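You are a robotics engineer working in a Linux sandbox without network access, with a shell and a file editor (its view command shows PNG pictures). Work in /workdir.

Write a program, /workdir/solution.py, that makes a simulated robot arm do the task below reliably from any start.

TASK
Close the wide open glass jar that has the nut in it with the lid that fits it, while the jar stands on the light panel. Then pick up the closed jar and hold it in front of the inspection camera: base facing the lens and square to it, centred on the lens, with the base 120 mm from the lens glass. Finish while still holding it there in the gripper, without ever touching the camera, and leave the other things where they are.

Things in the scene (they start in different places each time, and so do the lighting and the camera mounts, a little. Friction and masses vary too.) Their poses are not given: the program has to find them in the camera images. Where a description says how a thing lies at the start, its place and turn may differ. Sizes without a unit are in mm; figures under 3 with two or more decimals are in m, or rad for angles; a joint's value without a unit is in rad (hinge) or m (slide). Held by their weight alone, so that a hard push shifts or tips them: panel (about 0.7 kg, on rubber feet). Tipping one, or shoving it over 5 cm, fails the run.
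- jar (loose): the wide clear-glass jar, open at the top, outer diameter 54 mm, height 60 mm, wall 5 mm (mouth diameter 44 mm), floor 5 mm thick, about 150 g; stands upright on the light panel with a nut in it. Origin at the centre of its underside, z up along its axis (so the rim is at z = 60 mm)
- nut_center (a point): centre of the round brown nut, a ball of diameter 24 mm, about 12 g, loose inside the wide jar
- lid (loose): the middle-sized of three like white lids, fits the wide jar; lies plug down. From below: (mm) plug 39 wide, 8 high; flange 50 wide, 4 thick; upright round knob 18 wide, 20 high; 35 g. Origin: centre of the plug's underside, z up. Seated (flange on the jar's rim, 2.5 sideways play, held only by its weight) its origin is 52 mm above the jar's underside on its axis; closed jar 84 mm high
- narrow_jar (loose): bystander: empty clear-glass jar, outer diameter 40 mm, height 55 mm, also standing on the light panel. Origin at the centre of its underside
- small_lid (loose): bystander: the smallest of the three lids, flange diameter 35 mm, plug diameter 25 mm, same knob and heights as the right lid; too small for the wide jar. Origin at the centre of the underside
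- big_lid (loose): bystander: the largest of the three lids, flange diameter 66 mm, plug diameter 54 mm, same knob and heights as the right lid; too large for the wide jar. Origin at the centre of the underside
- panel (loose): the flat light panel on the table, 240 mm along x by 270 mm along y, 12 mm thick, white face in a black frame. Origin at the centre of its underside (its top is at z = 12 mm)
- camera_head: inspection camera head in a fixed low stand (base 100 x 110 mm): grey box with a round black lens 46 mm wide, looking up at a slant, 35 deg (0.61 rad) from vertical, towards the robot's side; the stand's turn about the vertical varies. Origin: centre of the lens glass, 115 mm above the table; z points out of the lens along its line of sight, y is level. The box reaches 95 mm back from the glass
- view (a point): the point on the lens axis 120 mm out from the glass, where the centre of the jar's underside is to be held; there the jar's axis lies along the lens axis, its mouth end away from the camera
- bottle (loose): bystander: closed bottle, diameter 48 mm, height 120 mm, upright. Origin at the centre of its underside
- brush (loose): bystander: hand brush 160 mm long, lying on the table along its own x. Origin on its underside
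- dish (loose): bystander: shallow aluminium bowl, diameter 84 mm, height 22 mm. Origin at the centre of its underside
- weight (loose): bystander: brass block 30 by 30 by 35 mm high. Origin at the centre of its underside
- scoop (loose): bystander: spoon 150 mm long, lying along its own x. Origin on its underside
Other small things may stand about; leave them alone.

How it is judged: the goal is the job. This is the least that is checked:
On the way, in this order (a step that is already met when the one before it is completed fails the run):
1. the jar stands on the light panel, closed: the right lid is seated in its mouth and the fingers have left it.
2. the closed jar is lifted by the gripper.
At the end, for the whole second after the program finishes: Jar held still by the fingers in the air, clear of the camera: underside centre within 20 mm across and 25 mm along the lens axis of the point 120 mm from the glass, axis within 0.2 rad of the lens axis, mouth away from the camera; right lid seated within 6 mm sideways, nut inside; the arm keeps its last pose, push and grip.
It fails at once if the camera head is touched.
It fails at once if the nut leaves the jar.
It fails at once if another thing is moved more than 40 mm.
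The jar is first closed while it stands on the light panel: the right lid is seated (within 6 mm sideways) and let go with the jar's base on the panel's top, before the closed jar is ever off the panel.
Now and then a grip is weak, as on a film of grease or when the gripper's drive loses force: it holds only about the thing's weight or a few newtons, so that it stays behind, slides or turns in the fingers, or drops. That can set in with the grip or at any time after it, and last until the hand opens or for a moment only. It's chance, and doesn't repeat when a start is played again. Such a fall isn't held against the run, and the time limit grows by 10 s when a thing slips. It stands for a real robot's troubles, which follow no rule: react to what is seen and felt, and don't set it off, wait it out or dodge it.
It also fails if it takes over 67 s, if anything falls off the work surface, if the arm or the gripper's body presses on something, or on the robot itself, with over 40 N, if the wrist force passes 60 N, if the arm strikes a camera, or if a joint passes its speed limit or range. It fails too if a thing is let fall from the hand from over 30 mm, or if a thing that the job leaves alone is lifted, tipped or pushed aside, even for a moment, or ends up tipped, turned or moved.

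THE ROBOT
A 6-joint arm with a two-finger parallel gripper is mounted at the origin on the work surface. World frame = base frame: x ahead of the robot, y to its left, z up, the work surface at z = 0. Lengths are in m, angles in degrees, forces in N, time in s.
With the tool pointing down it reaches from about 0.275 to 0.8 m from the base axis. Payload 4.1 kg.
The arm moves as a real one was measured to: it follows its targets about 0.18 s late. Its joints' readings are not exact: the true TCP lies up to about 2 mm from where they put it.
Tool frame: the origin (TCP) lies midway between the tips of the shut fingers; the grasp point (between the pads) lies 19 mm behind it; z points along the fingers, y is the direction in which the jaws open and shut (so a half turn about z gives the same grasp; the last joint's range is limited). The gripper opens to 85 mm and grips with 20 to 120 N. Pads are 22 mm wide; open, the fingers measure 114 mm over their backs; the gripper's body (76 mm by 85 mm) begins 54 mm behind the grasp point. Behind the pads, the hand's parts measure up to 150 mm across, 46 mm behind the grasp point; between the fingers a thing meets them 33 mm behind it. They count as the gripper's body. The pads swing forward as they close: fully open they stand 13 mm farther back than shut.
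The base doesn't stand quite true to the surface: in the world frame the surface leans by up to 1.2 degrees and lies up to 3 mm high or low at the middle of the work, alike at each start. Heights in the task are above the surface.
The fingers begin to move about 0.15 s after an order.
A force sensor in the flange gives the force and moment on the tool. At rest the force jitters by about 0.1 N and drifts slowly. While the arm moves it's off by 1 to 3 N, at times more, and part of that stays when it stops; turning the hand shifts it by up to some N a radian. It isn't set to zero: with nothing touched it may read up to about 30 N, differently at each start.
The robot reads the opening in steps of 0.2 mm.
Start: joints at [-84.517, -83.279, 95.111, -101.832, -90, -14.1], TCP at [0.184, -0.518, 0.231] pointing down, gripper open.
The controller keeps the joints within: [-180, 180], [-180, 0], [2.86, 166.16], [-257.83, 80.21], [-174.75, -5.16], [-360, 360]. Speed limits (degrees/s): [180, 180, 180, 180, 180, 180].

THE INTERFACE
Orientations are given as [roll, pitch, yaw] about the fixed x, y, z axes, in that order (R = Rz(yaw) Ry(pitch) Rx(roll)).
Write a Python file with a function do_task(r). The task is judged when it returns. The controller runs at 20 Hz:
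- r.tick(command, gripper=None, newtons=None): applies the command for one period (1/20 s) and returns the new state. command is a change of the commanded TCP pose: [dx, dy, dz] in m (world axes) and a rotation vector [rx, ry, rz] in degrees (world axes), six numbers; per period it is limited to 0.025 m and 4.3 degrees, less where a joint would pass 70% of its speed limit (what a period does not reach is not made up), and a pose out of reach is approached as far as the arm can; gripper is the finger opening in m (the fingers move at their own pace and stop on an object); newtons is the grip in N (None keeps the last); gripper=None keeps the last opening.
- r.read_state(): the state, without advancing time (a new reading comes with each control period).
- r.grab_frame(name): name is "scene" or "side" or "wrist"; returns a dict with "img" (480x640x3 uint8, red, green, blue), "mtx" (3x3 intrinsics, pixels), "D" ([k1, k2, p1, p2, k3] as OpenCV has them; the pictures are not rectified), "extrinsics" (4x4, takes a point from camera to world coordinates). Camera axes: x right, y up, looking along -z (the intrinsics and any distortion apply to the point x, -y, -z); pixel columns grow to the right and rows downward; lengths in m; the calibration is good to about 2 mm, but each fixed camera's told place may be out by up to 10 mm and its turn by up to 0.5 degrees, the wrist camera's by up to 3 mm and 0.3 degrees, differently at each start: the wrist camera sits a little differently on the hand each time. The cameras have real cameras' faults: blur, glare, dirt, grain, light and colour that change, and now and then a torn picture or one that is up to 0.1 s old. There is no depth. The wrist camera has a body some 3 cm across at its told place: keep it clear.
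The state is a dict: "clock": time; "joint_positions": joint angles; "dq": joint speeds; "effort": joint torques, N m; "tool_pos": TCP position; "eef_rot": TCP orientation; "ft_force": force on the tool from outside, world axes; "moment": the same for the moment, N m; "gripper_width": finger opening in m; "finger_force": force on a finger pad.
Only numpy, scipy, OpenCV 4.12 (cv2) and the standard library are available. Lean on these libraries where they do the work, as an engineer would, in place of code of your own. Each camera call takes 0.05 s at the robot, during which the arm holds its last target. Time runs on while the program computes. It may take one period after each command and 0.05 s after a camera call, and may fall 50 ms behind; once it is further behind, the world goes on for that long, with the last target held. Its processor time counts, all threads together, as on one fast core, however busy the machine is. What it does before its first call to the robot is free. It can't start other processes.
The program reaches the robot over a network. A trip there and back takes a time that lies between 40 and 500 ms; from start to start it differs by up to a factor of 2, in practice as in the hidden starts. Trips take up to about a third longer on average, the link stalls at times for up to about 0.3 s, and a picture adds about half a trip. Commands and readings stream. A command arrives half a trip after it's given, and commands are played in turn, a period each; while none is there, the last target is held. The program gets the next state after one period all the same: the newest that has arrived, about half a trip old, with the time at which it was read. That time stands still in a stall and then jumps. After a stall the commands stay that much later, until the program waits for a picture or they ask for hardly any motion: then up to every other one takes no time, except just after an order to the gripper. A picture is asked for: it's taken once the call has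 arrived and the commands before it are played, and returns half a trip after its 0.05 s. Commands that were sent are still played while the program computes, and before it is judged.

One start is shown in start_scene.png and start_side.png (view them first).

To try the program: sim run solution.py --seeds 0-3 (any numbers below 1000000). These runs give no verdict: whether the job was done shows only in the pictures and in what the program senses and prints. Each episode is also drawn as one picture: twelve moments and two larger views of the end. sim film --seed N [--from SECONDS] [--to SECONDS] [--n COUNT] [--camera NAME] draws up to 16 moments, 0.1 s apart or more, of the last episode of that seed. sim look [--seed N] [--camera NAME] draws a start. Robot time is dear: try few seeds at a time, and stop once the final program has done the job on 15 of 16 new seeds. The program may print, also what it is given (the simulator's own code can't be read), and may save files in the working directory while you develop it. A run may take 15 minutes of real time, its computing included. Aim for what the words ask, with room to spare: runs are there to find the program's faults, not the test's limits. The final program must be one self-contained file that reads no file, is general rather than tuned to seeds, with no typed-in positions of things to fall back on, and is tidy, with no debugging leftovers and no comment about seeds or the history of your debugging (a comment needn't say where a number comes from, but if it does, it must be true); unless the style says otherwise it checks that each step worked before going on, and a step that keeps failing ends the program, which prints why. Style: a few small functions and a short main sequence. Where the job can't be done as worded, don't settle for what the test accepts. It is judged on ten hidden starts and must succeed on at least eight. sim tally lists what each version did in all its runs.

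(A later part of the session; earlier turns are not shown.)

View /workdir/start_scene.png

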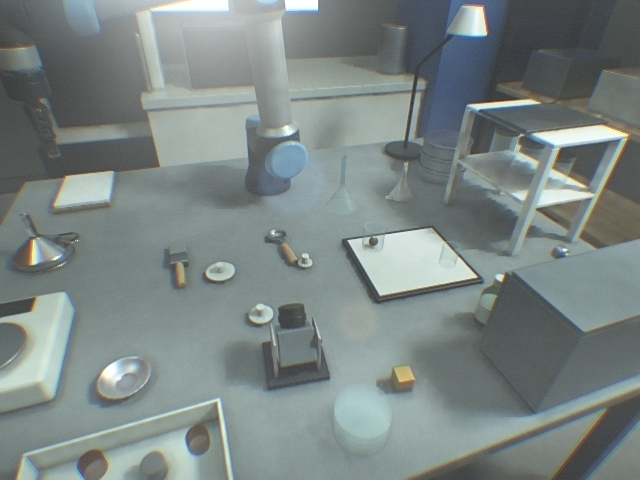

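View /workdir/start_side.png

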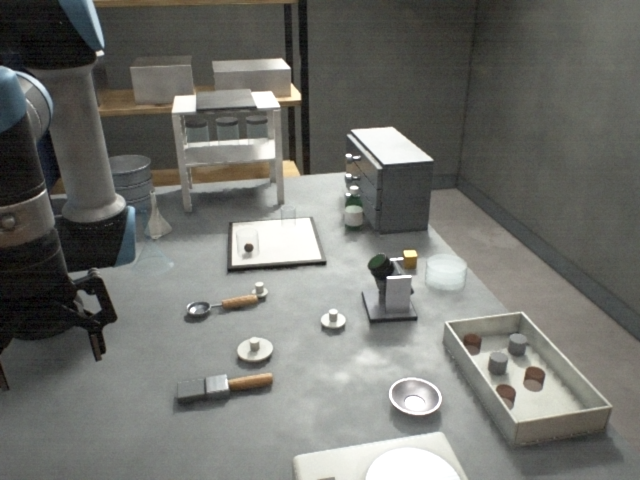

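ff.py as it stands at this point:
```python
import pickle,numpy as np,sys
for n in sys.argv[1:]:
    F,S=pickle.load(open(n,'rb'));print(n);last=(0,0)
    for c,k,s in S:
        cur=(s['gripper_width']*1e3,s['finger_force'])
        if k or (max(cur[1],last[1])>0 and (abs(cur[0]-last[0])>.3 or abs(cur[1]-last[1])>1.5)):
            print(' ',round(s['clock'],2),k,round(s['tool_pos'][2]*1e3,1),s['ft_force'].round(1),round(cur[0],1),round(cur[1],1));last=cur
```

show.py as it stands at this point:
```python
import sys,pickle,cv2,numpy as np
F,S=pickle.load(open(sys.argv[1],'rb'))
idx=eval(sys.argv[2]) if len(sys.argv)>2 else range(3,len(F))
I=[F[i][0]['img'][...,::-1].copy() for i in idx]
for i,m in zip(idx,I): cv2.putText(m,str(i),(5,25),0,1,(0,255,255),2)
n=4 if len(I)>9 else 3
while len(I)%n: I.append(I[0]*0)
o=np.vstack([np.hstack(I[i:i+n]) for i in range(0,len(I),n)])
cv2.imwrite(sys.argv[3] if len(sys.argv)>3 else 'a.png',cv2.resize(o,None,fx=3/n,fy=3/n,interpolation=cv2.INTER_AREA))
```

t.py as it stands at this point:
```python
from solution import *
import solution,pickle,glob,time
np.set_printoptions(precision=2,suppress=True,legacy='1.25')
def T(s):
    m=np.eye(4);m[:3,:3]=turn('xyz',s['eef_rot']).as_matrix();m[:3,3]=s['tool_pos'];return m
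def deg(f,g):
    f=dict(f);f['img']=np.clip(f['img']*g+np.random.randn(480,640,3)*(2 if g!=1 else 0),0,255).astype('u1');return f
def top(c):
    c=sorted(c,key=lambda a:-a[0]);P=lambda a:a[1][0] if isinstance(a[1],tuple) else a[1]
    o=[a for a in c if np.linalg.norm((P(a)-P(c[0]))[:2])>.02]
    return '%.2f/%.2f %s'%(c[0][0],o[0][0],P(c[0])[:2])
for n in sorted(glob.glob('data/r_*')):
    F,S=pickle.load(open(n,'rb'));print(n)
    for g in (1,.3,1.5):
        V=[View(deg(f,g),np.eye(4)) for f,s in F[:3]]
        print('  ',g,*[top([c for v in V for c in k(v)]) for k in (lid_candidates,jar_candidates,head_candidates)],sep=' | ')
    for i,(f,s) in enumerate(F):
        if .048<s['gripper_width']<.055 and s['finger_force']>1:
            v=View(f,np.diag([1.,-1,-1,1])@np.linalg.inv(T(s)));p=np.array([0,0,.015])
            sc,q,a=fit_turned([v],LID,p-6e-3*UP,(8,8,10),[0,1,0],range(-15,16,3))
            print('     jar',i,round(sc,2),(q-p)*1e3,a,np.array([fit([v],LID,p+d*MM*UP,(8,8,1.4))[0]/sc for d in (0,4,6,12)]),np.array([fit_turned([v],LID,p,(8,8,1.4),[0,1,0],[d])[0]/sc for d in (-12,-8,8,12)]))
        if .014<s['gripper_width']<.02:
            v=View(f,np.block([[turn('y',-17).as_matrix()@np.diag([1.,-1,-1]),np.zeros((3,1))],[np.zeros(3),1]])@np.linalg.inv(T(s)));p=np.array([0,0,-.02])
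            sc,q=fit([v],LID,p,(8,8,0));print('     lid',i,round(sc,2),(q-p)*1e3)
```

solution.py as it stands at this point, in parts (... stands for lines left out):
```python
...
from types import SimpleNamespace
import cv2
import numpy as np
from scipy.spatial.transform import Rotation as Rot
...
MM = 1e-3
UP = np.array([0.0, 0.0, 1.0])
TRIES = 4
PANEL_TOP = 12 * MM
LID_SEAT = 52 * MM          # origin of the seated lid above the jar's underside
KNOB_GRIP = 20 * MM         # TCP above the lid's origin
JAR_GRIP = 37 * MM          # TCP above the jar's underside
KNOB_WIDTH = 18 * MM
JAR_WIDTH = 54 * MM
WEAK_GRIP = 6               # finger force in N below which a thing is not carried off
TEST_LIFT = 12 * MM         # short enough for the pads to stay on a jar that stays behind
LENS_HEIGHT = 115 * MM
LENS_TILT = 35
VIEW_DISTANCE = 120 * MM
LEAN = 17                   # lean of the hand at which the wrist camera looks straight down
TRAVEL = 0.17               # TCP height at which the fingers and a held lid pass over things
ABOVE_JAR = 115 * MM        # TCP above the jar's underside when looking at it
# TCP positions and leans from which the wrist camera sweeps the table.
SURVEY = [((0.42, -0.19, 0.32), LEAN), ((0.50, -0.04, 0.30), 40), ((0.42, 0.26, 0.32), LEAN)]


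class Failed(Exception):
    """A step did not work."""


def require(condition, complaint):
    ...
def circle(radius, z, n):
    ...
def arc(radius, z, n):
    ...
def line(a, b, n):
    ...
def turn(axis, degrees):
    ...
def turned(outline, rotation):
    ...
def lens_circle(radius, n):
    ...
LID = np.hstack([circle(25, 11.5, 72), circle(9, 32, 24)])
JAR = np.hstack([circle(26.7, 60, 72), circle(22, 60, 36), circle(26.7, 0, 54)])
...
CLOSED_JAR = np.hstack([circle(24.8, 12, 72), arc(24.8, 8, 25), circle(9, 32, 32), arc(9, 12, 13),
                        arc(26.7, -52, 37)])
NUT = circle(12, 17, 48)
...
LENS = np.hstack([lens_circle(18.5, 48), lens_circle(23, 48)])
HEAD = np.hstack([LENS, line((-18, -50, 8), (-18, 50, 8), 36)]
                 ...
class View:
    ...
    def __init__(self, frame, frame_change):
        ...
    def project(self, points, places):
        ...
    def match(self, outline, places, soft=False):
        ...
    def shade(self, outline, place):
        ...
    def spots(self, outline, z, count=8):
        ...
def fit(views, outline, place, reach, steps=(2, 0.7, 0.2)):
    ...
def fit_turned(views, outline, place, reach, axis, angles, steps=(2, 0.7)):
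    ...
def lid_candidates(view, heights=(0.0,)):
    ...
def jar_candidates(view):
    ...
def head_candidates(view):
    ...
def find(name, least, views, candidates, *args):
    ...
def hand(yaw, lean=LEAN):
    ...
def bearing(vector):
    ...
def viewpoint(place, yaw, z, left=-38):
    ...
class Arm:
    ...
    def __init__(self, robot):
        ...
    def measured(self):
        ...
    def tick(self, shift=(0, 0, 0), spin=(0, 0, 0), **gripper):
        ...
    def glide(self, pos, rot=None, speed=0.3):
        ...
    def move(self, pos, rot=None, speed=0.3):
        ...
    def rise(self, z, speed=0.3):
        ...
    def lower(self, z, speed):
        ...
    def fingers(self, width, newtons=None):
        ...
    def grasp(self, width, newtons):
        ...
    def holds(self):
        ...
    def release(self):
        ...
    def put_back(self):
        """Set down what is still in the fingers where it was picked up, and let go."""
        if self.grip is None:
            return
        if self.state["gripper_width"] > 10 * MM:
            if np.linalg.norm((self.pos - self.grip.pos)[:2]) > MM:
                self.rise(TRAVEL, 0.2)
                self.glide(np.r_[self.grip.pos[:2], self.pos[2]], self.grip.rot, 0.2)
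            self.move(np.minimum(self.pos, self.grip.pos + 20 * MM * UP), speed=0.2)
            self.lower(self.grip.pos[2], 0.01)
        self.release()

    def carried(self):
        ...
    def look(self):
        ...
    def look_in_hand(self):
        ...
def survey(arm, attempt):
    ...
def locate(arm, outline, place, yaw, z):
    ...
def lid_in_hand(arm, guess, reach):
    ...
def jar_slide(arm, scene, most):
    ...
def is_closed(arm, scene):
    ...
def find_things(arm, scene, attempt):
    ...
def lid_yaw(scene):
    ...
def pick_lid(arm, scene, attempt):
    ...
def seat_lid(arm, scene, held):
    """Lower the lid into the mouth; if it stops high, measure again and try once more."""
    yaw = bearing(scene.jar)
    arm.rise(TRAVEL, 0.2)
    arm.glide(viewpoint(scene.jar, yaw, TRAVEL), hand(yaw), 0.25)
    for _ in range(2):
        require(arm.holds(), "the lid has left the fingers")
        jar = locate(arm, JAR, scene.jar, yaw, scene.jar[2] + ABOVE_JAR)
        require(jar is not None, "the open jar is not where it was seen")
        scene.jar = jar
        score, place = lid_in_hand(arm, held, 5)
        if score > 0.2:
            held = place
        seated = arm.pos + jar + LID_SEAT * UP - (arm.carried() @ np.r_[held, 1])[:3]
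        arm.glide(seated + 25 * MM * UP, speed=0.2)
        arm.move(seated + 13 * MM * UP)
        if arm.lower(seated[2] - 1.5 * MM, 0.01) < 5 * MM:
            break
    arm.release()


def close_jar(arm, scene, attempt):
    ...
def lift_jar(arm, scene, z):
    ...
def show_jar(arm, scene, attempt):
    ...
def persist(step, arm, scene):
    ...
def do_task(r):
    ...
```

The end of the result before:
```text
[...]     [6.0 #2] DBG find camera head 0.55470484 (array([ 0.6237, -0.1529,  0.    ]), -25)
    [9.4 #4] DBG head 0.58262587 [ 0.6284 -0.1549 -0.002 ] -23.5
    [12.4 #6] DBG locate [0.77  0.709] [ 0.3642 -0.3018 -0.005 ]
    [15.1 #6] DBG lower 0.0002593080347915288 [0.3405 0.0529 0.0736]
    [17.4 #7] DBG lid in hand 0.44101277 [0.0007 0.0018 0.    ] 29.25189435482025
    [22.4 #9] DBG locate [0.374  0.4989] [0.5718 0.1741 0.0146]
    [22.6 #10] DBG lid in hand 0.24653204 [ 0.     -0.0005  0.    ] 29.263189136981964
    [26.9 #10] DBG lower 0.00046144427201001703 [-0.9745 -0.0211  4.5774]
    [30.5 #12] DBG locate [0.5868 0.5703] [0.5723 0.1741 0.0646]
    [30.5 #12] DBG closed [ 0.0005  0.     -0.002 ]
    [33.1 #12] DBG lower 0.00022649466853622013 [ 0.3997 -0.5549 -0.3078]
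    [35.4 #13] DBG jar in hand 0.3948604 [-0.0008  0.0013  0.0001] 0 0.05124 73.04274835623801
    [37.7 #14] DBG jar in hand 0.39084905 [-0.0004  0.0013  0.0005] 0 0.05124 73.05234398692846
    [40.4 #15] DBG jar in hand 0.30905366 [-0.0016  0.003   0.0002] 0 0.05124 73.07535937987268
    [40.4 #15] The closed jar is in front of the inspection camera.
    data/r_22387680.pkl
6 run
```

```bash
cd /workdir; python3 - <<'E'
import pickle,numpy as np,cv2
ims=[]
for n,idx,t0 in (('22388392',(5,7,10),24.2),('22350768',(5,7,10),27.2),('22387680',(0,1,7),0)):
    F,S=pickle.load(open(f'data/r_{n}.pkl','rb'));ims.append(np.hstack([F[i][0]['img'][...,::-1] for i in idx]))
    print(n)
    if t0:
      for c,k,s in S:
        if t0+.3<s['clock']<t0+1.5: print(round(s['clock'],2),round(c[2]*1e3,2),round(s['tool_pos'][2]*1e3,2),s['ft_force'].round(1),round(s['gripper_width']*1e3,1),round(s['finger_force'],1))
cv2.imwrite('a.png',np.vstack(ims))
E
python3 ff.py data/r_22388392.pkl data/r_22350768.pkl | grep -v "'gripper': np"
```

View /workdir/a.png

```text
22388392
24.52 -0.5 93.65 [-5.  -3.4  5.5] 15.9 29.3
24.56 -0.5 93.23 [-4.9 -3.   5.6] 15.9 29.3
24.62 -0.5 92.65 [-4.7 -3.4  4.8] 15.9 29.3
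24.67 -0.5 92.14 [-4.6 -3.3  5. ] 15.9 29.3
24.72 -0.5 91.65 [-4.3 -3.   5. ] 15.9 29.3
24.77 -0.5 91.14 [-5.  -3.1  5.1] 15.9 29.3
24.82 -0.5 90.65 [-4.7 -3.4  4.9] 15.9 29.3
24.86 -0.5 90.23 [-4.5 -3.1  5.2] 15.9 29.3
24.9 -0.5 89.81 [-4.3 -3.1  5.6] 15.9 29.3
24.98 -0.5 89.07 [-4.5 -3.5  5.4] 15.9 29.3
25.02 -0.5 88.7 [-5.3 -3.  10.2] 15.9 29.7
25.07 4.6 88.56 [-7.  -3.3 15.1] 15.9 30.1
25.1 0.0 88.47 [-7.2 -3.7 17.5] 15.9 30.3
25.15 0.0 88.35 [-8.6 -4.  22.3] 15.9 30.8
25.2 0.0 88.22 [-8.8 -3.5 27.2] 15.9 31.2
25.23 0.0 88.14 [-9.5 -3.8 29.9] 15.9 31.5
25.31 0.0 87.96 [-12.1  -4.5  36.8] 15.9 32.1
25.34 0.0 87.89 [-13.6  -4.7  40.5] 15.9 32.5
25.42 0.0 88.13 [-10.2  -3.7  28.7] 15.9 31.4
25.47 0.0 88.43 [-2.5 -2.8 16. ] 15.9 30.1
25.52 0.0 88.52 [-4.6 -3.7  9.1] 17.3 4.7
25.57 0.0 88.26 [-5.3 -3.5  6.4] 24.2 0.0
25.62 0.0 88.33 [-5.1 -3.4  6. ] 31.7 0.0
25.67 0.0 88.46 [-5.  -3.2  5.9] 38.8 0.0
22350768
27.55 -0.5 94.68 [-1.3 26.4  8.4] 15.9 29.3
27.6 -0.5 94.19 [-1.5 26.5  8.1] 15.9 29.3
27.67 -0.5 93.52 [-1.5 26.6  8.1] 15.9 29.3
27.7 -0.5 93.19 [-1.5 26.3  8.1] 15.9 29.3
27.77 -0.5 92.52 [-1.4 27.   7.9] 15.9 29.3
27.82 -0.5 92.02 [-1.5 26.8  8.1] 15.9 29.3
27.85 -0.5 91.69 [-1.5 26.6  8. ] 15.9 29.3
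27.89 -0.5 91.3 [-1.9 26.9  9.5] 15.9 29.4
27.93 -0.5 91.15 [-2.8 26.3 13.6] 15.9 29.7
28.01 4.75 90.98 [-3.9 25.7 19. ] 15.9 30.2
28.05 0.0 90.89 [-4.3 25.7 21.5] 15.9 30.5
28.12 0.0 90.74 [-5.7 24.8 26.3] 15.9 30.9
28.17 0.0 90.64 [-6.  24.8 29. ] 15.9 31.2
28.22 0.0 90.53 [-6.4 24.7 32.7] 15.9 31.5
28.26 0.0 90.46 [-6.6 24.4 34.4] 15.9 31.7
28.32 0.0 90.67 [-3.9 25.2 26.1] 15.9 30.9
28.37 0.0 90.96 [-0.6 27.  16.7] 15.9 30.1
28.42 0.0 91.09 [-1.8 25.7 11.2] 16.6 18.2
28.46 0.0 90.83 [-2.5 26.1  7.7] 21.7 0.0
28.48 0.0 90.73 [-2.4 26.5  7.8] 25.4 0.0
28.53 0.0 90.81 [-2.4 26.9  8.3] 32.9 0.0
28.6 0.0 90.97 [-2.  26.6  8.4] 39.8 0.0
28.67 0.0 91.06 [-1.9 26.8  8.4] 40.0 0.0
22387680
data/r_22388392.pkl
  9.97 {'gripper': 0.036000000000000004} 250.0 [-4.9 -2.5  5.4] 85.4 0.0
  15.93 {'gripper': 0.0, 'newtons': None} 22.4 [-4.3 -3.   6. ] 28.5 0.0
  16.03 {} 22.4 [-4.3 -3.2  6.1] 24.2 0.1
  16.07 {} 22.4 [-4.4 -2.8  5.8] 22.4 0.0
  16.18 {} 22.4 [-4.4 -3.   6. ] 18.3 0.1
  16.23 {} 22.5 [-4.7 -2.5  8.2] 15.9 29.1
  25.1 {'gripper': 0.04, 'newtons': None} 88.5 [-7.2 -3.7 17.5] 15.9 30.3
  25.31 {} 88.0 [-12.1  -4.5  36.8] 15.9 32.1
  25.47 {} 88.4 [-2.5 -2.8 16. ] 15.9 30.1
  25.52 {} 88.5 [-4.6 -3.7  9.1] 17.3 4.7
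  25.57 {} 88.3 [-5.3 -3.5  6.4] 24.2 0.0
  29.02 {'gripper': 0.085} 128.6 [-5.  -3.4  5.6] 40.0 0.0
  32.09 {'gripper': 0.0, 'newtons': None} 50.6 [-5.4 -3.3  6.8] 72.7 0.0
  32.19 {} 50.6 [-5.  -4.   7.7] 60.3 0.6
  32.24 {} 50.6 [-4.7 -3.6  7.2] 58.1 0.2
  32.27 {} 50.6 [-5.  -3.6  7.1] 56.4 0.3
  32.33 {} 50.6 [-4.8 -3.7  6.7] 54.2 0.2
  32.39 {} 51.1 [-6.8 -3.6 15.2] 51.0 72.5
  33.14 {} 54.9 [-5.7 -2.8  5.2] 52.2 16.3
  33.19 {} 56.9 [-5.3 -2.9  4.2] 51.0 53.8
  33.24 {} 58.7 [-5.4 -3.   5.1] 50.8 78.2
data/r_22350768.pkl
  10.12 {'gripper': 0.036000000000000004} 250.0 [-2.3 27.1  8. ] 85.4 0.0
  16.64 {'gripper': 0.0, 'newtons': None} 16.2 [-3.2 28.4  8.1] 28.3 0.0
  16.92 {} 16.2 [-2.9 28.2  8.1] 18.1 0.0
  16.98 {} 16.3 [-3.  28.2  9.4] 16.3 29.4
  17.29 {} 16.3 [-2.8 28.3  8.2] 17.3 10.4
  17.34 {} 16.2 [-2.5 28.3  8. ] 17.8 2.2
  17.74 {} 22.6 [-2.7 27.5  6.8] 15.9 29.2
  28.05 {'gripper': 0.04, 'newtons': None} 90.9 [-4.3 25.7 21.5] 15.9 30.5
  28.42 {} 91.1 [-1.8 25.7 11.2] 16.6 18.2
  28.46 {} 90.8 [-2.5 26.1  7.7] 21.7 0.0
  31.97 {'gripper': 0.085} 130.9 [-1.  26.2  8.3] 40.0 0.0
  35.07 {'gripper': 0.0, 'newtons': None} 52.9 [-0.9 27.2  8.1] 77.3 0.0
  35.3 {} 52.9 [-1.2 27.7  8.2] 56.1 0.2
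  35.36 {} 53.0 [-2.7 26.7 15.7] 53.7 13.2
  35.41 {} 53.5 [-1.5 27.1 13.6] 51.7 72.1
```

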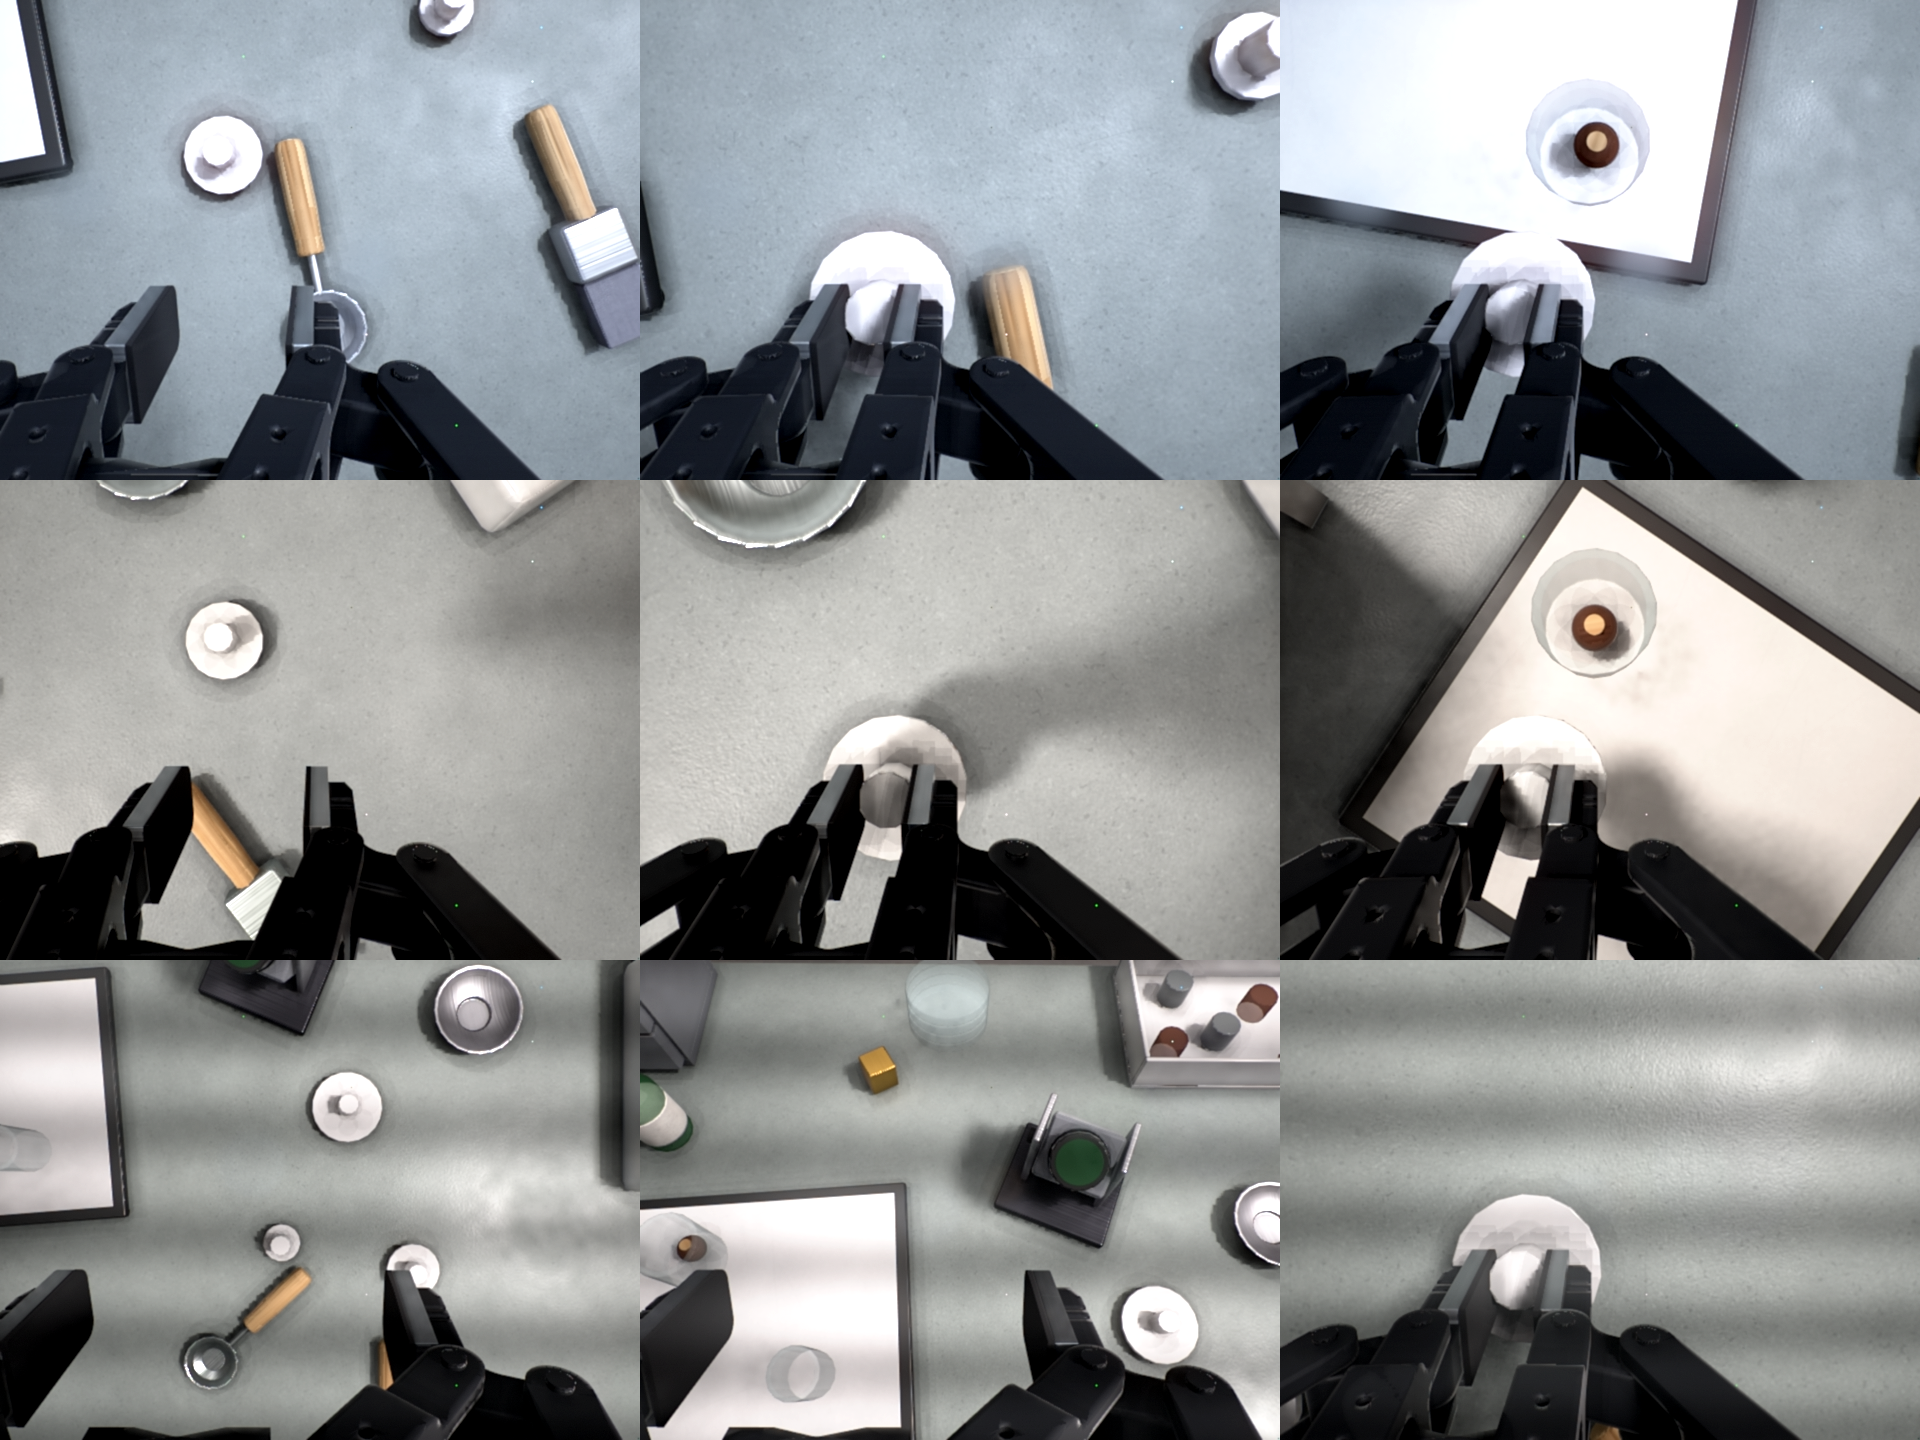

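```bash
cd /workdir; cat > t4.py <<'E'
exec(open('t.py').read().split('for n in sorted')[0])
np.set_printoptions(precision=1)
R={}
for n in sorted(glob.glob('data/r_*')):
    F,S=pickle.load(open(n,'rb'))
    pairs=[i for i in range(4,len(F)-1) if abs(np.linalg.norm(F[i][1]['tool_pos']-F[i+1][1]['tool_pos'])-.06)<.002]
    o=[]
    for name,m,i,z in zip(('lid','jar','closed'),(LID,JAR,LID),[pairs[0]]+[p for p in pairs if F[p][1]['tool_pos'][2]<.15][:1]+[p for p in pairs if F[p][1]['tool_pos'][2]<.15 and F[p][1]['gripper_width']>.03][:1],(-.003,.013,.065)):
        V=[View(f,np.eye(4)) for f,s in F[i:i+2]];s=F[i+1][1]
        p=np.r_[(s['tool_pos']+turn('z',s['eef_rot'][2]).apply([.07,-.022,0]))[:2],z]
        r=[fit(V,m*[k,k,1],p,(16,16,12))+(k,) for k in (1,.97,.98,.99,1.01,1.02,1.03)]
        b=max(r,key=lambda a:a[0]);o.append('%s %.2f %.1f -> %.2f %.1f k=%.2f'%(name,r[0][0],r[0][1][2]*1e3,b[0],b[1][2]*1e3,b[2]))
        R.setdefault(name,[]).append([*r[0][1],b[1][2]])
    print(n[7:15],*o,sep=' | ')
for k,a in R.items():
    a=np.array(a)*1e3;A=np.c_[a[:,:2],np.ones(len(a))]
    for c in(2,3):
        x=np.linalg.lstsq(A,a[:,c])[0];print(k,c,x*[1e3,1e3,1],(A@x-a[:,c]).std().round(2),a[:,c].mean().round(1))
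for c in (2,3):
    n=len(R['closed']);d=(np.array(R['closed'])[:,c]-np.delete(np.array(R['jar'])[:,c],5))*1e3;print(d)
E
python3 t4.py
```

```text
21839584 | lid 0.74 -4.1 -> 0.75 -1.0 k=0.99 | jar 0.52 11.8 -> 0.52 11.8 k=1.00 | closed 0.50 63.8 -> 0.55 65.8 k=0.98
21845359 | lid 0.70 -4.1 -> 0.72 -4.5 k=1.01 | jar 0.43 13.1 -> 0.43 13.1 k=1.00 | closed 0.43 65.8 -> 0.50 66.1 k=0.98
22049338 | lid 0.76 -6.1 -> 0.76 -6.1 k=1.00 | jar 0.52 14.2 -> 0.52 14.2 k=1.00 | closed 0.52 64.9 -> 0.57 66.2 k=0.99
22050945 | lid 0.72 -8.1 -> 0.72 -8.1 k=1.00 | jar 0.47 11.1 -> 0.47 11.1 k=1.00 | closed 0.57 63.2 -> 0.57 63.2 k=1.00
22054110 | lid 0.74 -4.3 -> 0.74 -4.3 k=1.00 | jar 0.32 13.1 -> 0.32 13.1 k=1.00 | closed 0.30 66.2 -> 0.31 67.1 k=0.99
22069029 | lid 0.77 -4.2 -> 0.77 -4.2 k=1.00 | jar 0.54 14.1 -> 0.54 14.5 k=0.99
22211370 | lid 0.75 -3.9 -> 0.75 -3.9 k=1.00 | jar 0.54 14.3 -> 0.54 14.3 k=1.00 | closed 0.58 64.8 -> 0.63 65.9 k=0.99
22214459 | lid 0.76 -5.1 -> 0.76 -5.1 k=1.00 | jar 0.47 13.7 -> 0.47 12.5 k=1.01 | closed 0.49 64.1 -> 0.56 65.8 k=0.98
22216456 | lid 0.75 -3.1 -> 0.75 -3.1 k=1.00 | jar 0.52 14.5 -> 0.53 13.4 k=1.01 | closed 0.38 66.1 -> 0.40 68.1 k=0.98
22251008 | lid 0.77 -4.2 -> 0.77 -4.2 k=1.00 | jar 0.54 12.6 -> 0.54 12.6 k=1.00 | closed 0.60 66.1 -> 0.60 67.1 k=0.99
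22251469 | lid 0.71 -6.5 -> 0.72 -8.2 k=1.01 | jar 0.47 12.3 -> 0.47 12.3 k=1.00 | closed 0.55 64.1 -> 0.61 65.0 k=0.99
22348604 | lid 0.77 -5.1 -> 0.77 -5.1 k=1.00 | jar 0.48 13.9 -> 0.48 12.7 k=1.01 | closed 0.53 64.1 -> 0.59 65.7 k=0.99
22349699 | lid 0.75 -0.9 -> 0.75 -0.9 k=1.00 | jar 0.46 14.1 -> 0.47 12.8 k=1.01 | closed 0.55 64.5 -> 0.59 65.6 k=0.99
22349825 | lid 0.75 -5.1 -> 0.75 -5.1 k=1.00 | jar 0.48 10.9 -> 0.48 12.2 k=0.99 | closed 0.39 61.9 -> 0.39 61.9 k=1.00
22350768 | lid 0.79 -3.8 -> 0.79 -3.8 k=1.00 | jar 0.44 15.8 -> 0.44 15.8 k=1.00 | closed 0.59 67.1 -> 0.65 68.4 k=0.99
22387680 | lid 0.74 -5.0 -> 0.74 -5.0 k=1.00 | jar 0.44 14.7 -> 0.44 14.7 k=1.00 | closed 0.58 64.7 -> 0.60 65.8 k=0.99
22388392 | lid 0.67 2.1 -> 0.68 0.1 k=1.01 | jar 0.47 13.5 -> 0.47 13.5 k=1.00 | closed 0.40 64.8 -> 0.44 66.9 k=0.98
lid 2 [-14.3  11.3   4.5] 1.67 -4.2
lid 3 [-13.1  12.2   4.1] 1.6 -4.3
jar 2 [ 9.4 -4.1  9.5] 1.22 13.4
jar 3 [ 5.7  0.2 10.1] 1.12 13.2
closed 2 [-4.8  6.6 65.6] 1.18 64.8
closed 3 [-2.6  2.2 66.7] 1.56 65.9
[52.  52.7 50.7 52.1 53.1 50.5 50.4 51.6 53.5 51.8 50.2 50.4 51.  51.3
 50.  51.3]
[54.  53.  52.  52.1 54.  51.6 53.3 54.7 54.5 52.7 53.  52.8 49.7 52.6
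 51.1 53.4]
```

```bash
cd /workdir; python3 - <<'E'
s=open('solution.py').read()
def rep(a,b):
    global s
    assert s.count(a)==1,a;s=s.replace(a,b)
rep('((0.42, -0.19, 0.32), LEAN)','((0.37, -0.19, 0.34), LEAN)')
rep('((0.42, 0.26, 0.32), LEAN)','((0.40, 0.26, 0.34), LEAN)')
rep('arm.lower(seated[2] - 1.5 * MM, 0.01) < 5 * MM','arm.lower(seated[2] - 0.5 * MM, CREEP) < 5.5 * MM')
rep('''            self.move(np.minimum(self.pos, self.grip.pos + 20 * MM * UP), speed=0.2)
            self.lower(self.grip.pos[2], 0.01)''','''            hangs_lower = (20 if self.holds() else 45) * MM
            height = min(self.pos[2], self.grip.pos[2] + hangs_lower)
            self.move(np.r_[self.grip.pos[:2], height], speed=0.2)
            self.lower(self.grip.pos[2], CREEP)''')
rep('TRAVEL = ','CREEP = 0.008               # speed in m/s when feeling for a contact\nTRAVEL = ')
open('solution.py','w').write(s)
E
cat > t5.py <<'E'
exec(open('t.py').read().split('for n in sorted')[0])
np.set_printoptions(precision=1)
for n in sorted(glob.glob('data/r_*')):
    F,S=pickle.load(open(n,'rb'));f,s=F[-1]
    if s['gripper_width']<.04: continue
    M=T(s);ax=-M[:3,2];yaw=bearing(-ax)
    v=View(f,np.diag([1.,-1,-1,1])@np.linalg.inv(M))
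    sc,q,a=fit_turned([v],CLOSED_JAR,np.array([0,0,.012]),(7,7,10),[0,1,0],range(-9,10,3),(1.3,.4))
    base=(M@np.r_[(q-.052*UP)*[1,-1,-1],1])[:3]
    s2,h,y=fit_turned([View(f,np.eye(4))],HEAD,M[:3,3]-.157*ax-.115*UP,(14,14,14),UP,yaw+np.arange(-6,6.1,1))
    A=(turn('z',y)*turn('y',-35)).apply(UP);d=base-h-.115*UP
    print(n[7:15],'%.2f along %.1f across %.1f angle %.1f jar turn %d'%(s2,d@A*1e3,np.linalg.norm(d-A*(d@A))*1e3,np.degrees(np.arccos(min(1,A@ax))),a))
E
python3 t5.py
cat solution.py wrap.txt > dev.py; cat >> dev.py <<'E'
_tick=_Rec.tick
def _t(s,c,**k):
    st=s.r.read_state()
    if not hasattr(s,'n') and .012<st['gripper_width']<.02 and st['tool_pos'][1]>-.03 and st['tool_pos'][2]>.15: s.n=0
    if hasattr(s,'n'):
        s.n+=1
        if s.n==1: k=dict(gripper=.024)
        if s.n==6: k=dict(gripper=0.)
    return _tick(s,c,**k)
_Rec.tick=_t
E
sim run dev.py --seeds 16 | cut -c1-140
```

```text
21839584 0.50 along 118.2 across 4.4 angle 0.1 jar turn 0
21845359 0.43 along 122.3 across 3.2 angle 0.0 jar turn 0
22049338 0.48 along 127.1 across 5.6 angle 0.0 jar turn 0
22050945 0.56 along 125.3 across 2.8 angle 0.0 jar turn 0
22054110 0.45 along 117.2 across 1.2 angle 0.0 jar turn 0
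22211370 0.46 along 114.2 across 1.7 angle 0.0 jar turn 0
22214459 0.46 along 116.9 across 3.2 angle 0.6 jar turn 0
22216456 0.53 along 124.2 across 4.0 angle 0.0 jar turn 0
22251008 0.47 along 118.5 across 5.0 angle 0.6 jar turn 0
22251469 0.48 along 122.9 across 5.9 angle 0.0 jar turn 0
22348604 0.40 along 118.6 across 2.1 angle 0.0 jar turn 0
22349699 0.52 along 121.7 across 3.3 angle 0.0 jar turn 0
22349825 0.50 along 118.3 across 5.1 angle 0.0 jar turn 0
22350768 0.50 along 123.2 across 2.7 angle 0.6 jar turn 0
22387680 0.51 along 101.3 across 2.2 angle 0.6 jar turn 0
22388392 0.45 along 125.2 across 7.8 angle 0.0 jar turn 0
seed 16: ran (67.59 s, 0.82 s of it while the program computed)
  peaks (forces smoothed over 0.04 s; joint_speed as a share of its limit): {'wrist_N': 2.29, 'joint_speed': 0.53}
  printed:
    [5.8 #2] DBG find lid 0.8484603 [ 0.3627 -0.3038 -0.006 ]
    [5.9 #2] DBG find jar 1.6607187 [0.5827 0.1729 0.012 ]
    [6.1 #2] DBG find camera head 0.5600247 (array([ 0.6237, -0.1529,  0.    ]), -25)
    [9.5 #4] DBG head 0.5887972 [ 0.6277 -0.1549 -0.0006] -23.0
    [12.5 #6] DBG locate [0.7536 0.7665] [ 0.3642 -0.302  -0.0047]
    [15.1 #6] DBG lower 0.0002584821382401181 [-0.0531 -0.0765  0.3689]
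    [17.5 #7] DBG lid in hand 0.4181358 [0.0007 0.0018 0.    ] 29.25193727016449
    [20.1 #7] close_jar, try 1: the lid has left the fingers
    [29.8 #7] DBG lower 0.000251104158274576 [-0.7773  0.3549 -0.301 ]
    [33.9 #9] DBG locate [0.0759 0.0065] [ 0.3671 -0.3123 -0.0034]
    [39.3 #12] DBG find lid 0.43586826 [ 0.6162 -0.3613 -0.0019]
    [39.3 #12] close_jar, try 2: the lid is not to be seen
    [43.3 #14] DBG locate [0.008 0.066] [ 0.3651 -0.3042  0.0042]
    [48.9 #17] DBG find lid 0.55067605 [ 0.619  -0.3637 -0.0073]
    [53.1 #19] DBG locate [0.3473 0.3951] [ 0.6152 -0.3539  0.0006]
    [55.6 #19] DBG lower 0.0002917849454201517 [0.4535 0.5911 0.0922]
    [56.5 #19] close_jar, try 3: the fingers missed
    [61.9 #21] DBG locate [0.4181 0.4133] [ 0.6045 -0.359   0.0079]
    [64.5 #21] DBG lower 0.00015245522731692496 [ 0.1572  0.9524 -0.0812]
    [65.4 #21] close_jar, try 4: the fingers missed
    [66.1 #21] Stopped: close_jar keeps failing
    data/r_22512570.pkl
seed 16 drawn, picture: /workdir/pics/film_24_16.png
1 run
```

```bash
cd /workdir; python3 show.py data/r_22512570.pkl "[0,10,11,12,15,16,17,18,19]" a.png;python3 show.py data/r_22387680.pkl "[3,4,15]" b.png; python3 ff.py data/r_22512570.pkl | grep -v "'gripper': np" | head -30
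```

View /workdir/a.png

View /workdir/b.png

```text
data/r_22512570.pkl
  9.56 {'gripper': 0.036000000000000004} 250.0 [ 9.3 -1.   9.6] 85.4 0.0
  15.54 {'gripper': 0.0, 'newtons': None} 15.3 [ 8.6 -2.   8.8] 26.4 0.0
  15.97 {} 15.4 [ 8.4 -1.6 10.3] 16.3 29.2
  19.77 {'gripper': 0.024} 170.2 [11.1 -0.2  8.8] 16.3 29.3
  20.02 {'gripper': 0.0} 170.2 [11.3  1.   7.1] 16.3 29.3
  20.07 {} 170.2 [9.  0.5 7.8] 22.2 0.0
  29.83 {'gripper': 0.04, 'newtons': None} 15.4 [ 7.8 -1.6  9.1] 0.0 0.0
  31.32 {'gripper': 0.036000000000000004} 123.4 [ 8.  -2.4  7.9] 40.0 0.0
  39.32 {'gripper': 0.036000000000000004} 340.0 [ 9.5 -0.3  8.8] 36.1 0.0
  55.99 {'gripper': 0.0, 'newtons': None} 20.6 [ 9.  -1.1  9. ] 27.6 0.0
  56.61 {'gripper': 0.04, 'newtons': None} 20.6 [ 8.8 -0.8  8.8] 0.0 0.0
  58.11 {'gripper': 0.036000000000000004} 129.5 [ 9.8 -1.6  9.1] 40.0 0.0
  64.83 {'gripper': 0.0, 'newtons': None} 27.9 [9.  2.7 9.5] 28.1 0.0
  65.46 {'gripper': 0.04, 'newtons': None} 27.9 [9.  2.9 9.2] 0.0 0.0
```

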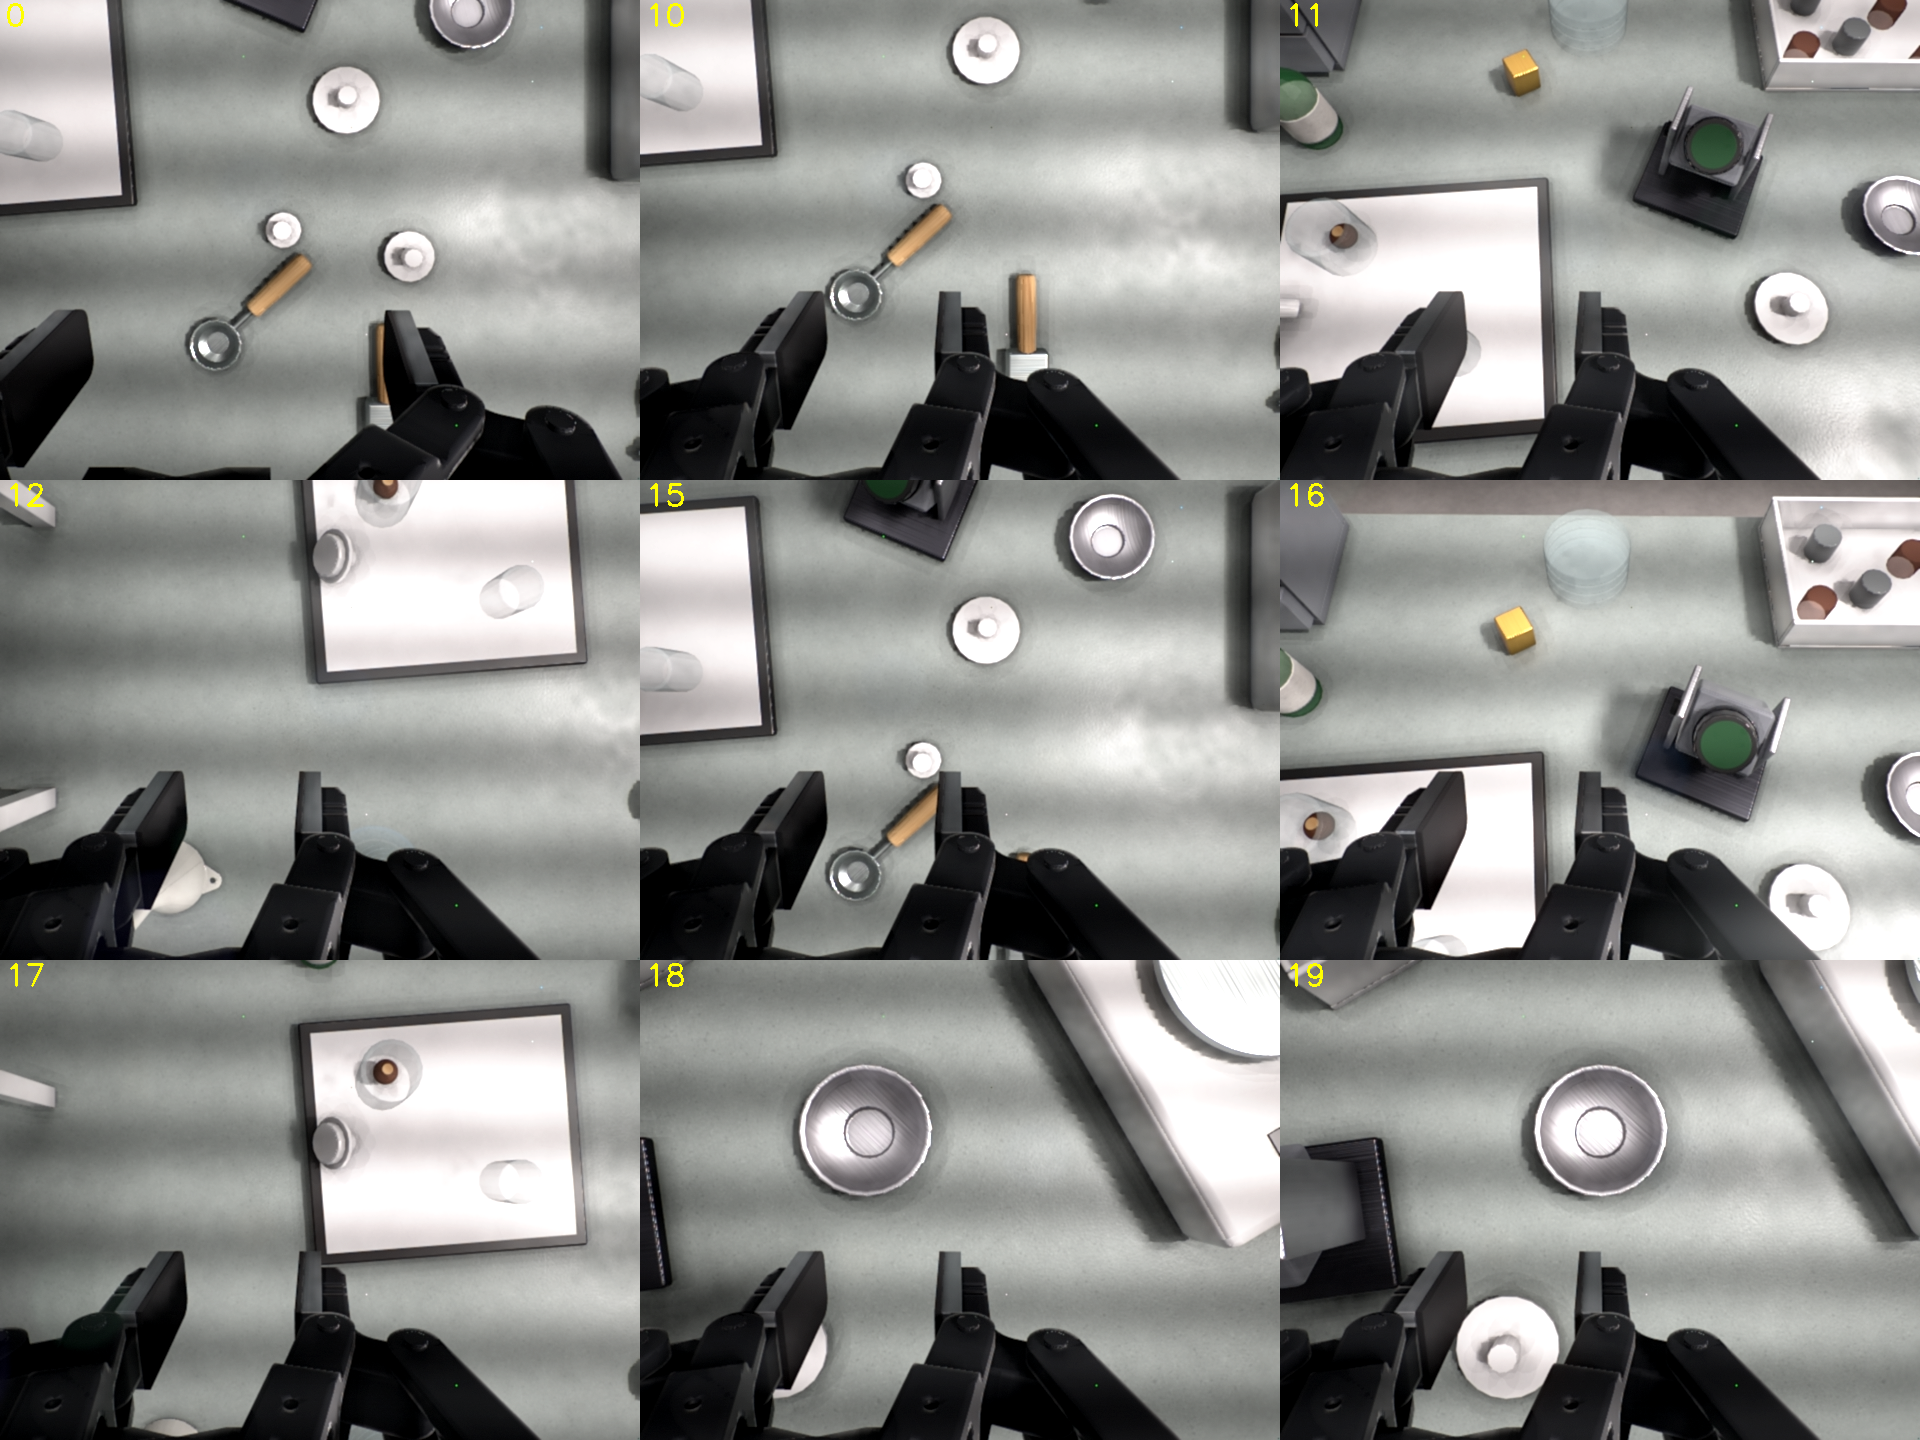

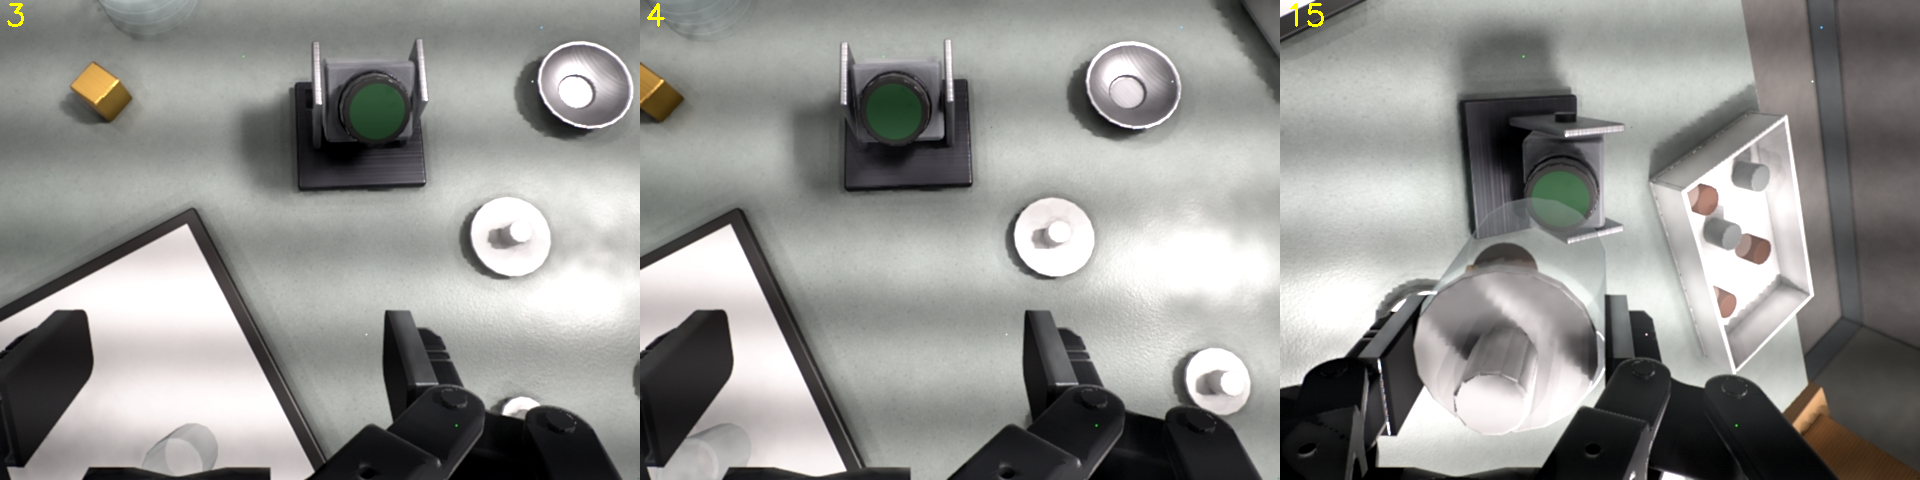

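```bash
cd /workdir; cat > t6.py <<'E'
exec(open('t.py').read().split('for n in sorted')[0])
HALO=np.hstack([circle(20.5,12,36),circle(29.5,12,36)])
def lc(view,heights):
    for s,p in lid_candidates(view,heights):
        yield s-max(0,view.match(HALO,p[None])[0]),p,s
for n in sorted(glob.glob('data/r_*')):
    F,S=pickle.load(open(n,'rb'))
    V=[View(f,np.eye(4)) for f,s in F[:3]]
    c=sorted([c for v in V for c in lc(v,(0,.064))],key=lambda a:-a[0]);o=[a for a in c if np.linalg.norm((a[1]-c[0][1])[:2])>.03]
    cl=[i for i,(f,s) in enumerate(F) if .12<s['tool_pos'][2]<.135 and .03<s['gripper_width']<.045][:2]
    print(n[7:15],'%.2f(%.2f) false %.2f(%.2f)'%(c[0][0],c[0][2],o[0][0],o[0][2]),o[0][1])
F,S=pickle.load(open('data/r_22512570.pkl','rb'))
for k in (10,15):
    print([(round(a[0],2),round(a[2],2),a[1]) for a in sorted([c for f,s in F[k:k+3] for c in lc(View(f,np.eye(4)),(0,.064))],key=lambda a:-a[0])[:2]])
for n in ('22387680','22211370','22049338'):
  F,S=pickle.load(open(f'data/r_{n}.pkl','rb'));f,s=F[-1];M=T(s);ax=-M[:3,2];v=View(f,np.eye(4));h=M[:3,3]-.157*ax-.115*UP
  ray=h+.115*UP-v.eye;ray/=np.linalg.norm(ray)
  print(n,[(d,round(fit([v],turned(HEAD,turn('z',bearing(-ax))),h+d*MM*ray,(4,4,0),(1.3,.4))[0],2)) for d in range(-24,13,4)])
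E
python3 t6.py
```

```text
21839584 0.62(0.84) false 0.41(0.43) [0.73 0.25 0.01]
21845359 0.57(0.80) false 0.33(0.33) [0.52 0.36 0.05]
22049338 0.64(0.87) false 0.30(0.45) [ 0.42 -0.23  0.06]
22050945 0.58(0.83) false 0.36(0.43) [0.74 0.23 0.01]
22054110 0.57(0.80) false 0.27(0.41) [ 0.53 -0.2   0.06]
22069029 0.55(0.79) false 0.31(0.42) [ 0.62 -0.44  0.01]
22211370 0.64(0.85) false 0.33(0.44) [0.53 0.28 0.05]
22214459 0.65(0.89) false 0.47(0.48) [0.8  0.19 0.01]
22216456 0.63(0.84) false 0.38(0.43) [0.71 0.25 0.  ]
22251008 0.55(0.79) false 0.31(0.42) [ 0.62 -0.44  0.01]
22251469 0.57(0.85) false 0.43(0.44) [ 0.73  0.23 -0.01]
22348604 0.62(0.89) false 0.35(0.40) [ 0.77  0.18 -0.01]
22349699 0.61(0.84) false 0.38(0.41) [0.74 0.25 0.  ]
22349825 0.59(0.86) false 0.30(0.40) [ 0.42 -0.31  0.01]
22350768 0.60(0.87) false 0.31(0.44) [ 0.54 -0.17  0.07]
22387680 0.40(0.55) false 0.37(0.43) [ 0.72  0.24 -0.  ]
22388392 0.66(0.87) false 0.44(0.45) [0.74 0.24 0.01]
22512570 0.61(0.85) false 0.37(0.44) [0.71 0.24 0.  ]
[(0.37, 0.42, array([0.71, 0.24, 0.01])), (0.3, 0.34, array([0.55, 0.18, 0.06]))]
[(0.37, 0.4, array([ 0.72,  0.24, -0.  ])), (0.29, 0.31, array([0.37, 0.19, 0.06]))]
22387680 [(-24, 0.43), (-20, 0.48), (-16, 0.49), (-12, 0.42), (-8, 0.42), (-4, 0.5), (0, 0.49), (4, 0.44), (8, 0.44), (12, 0.42)]
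22211370 [(-24, 0.36), (-20, 0.38), (-16, 0.41), (-12, 0.41), (-8, 0.37), (-4, 0.42), (0, 0.44), (4, 0.42), (8, 0.45), (12, 0.4)]
22049338 [(-24, 0.37), (-20, 0.33), (-16, 0.38), (-12, 0.42), (-8, 0.43), (-4, 0.42), (0, 0.44), (4, 0.42), (8, 0.43), (12, 0.48)]
```

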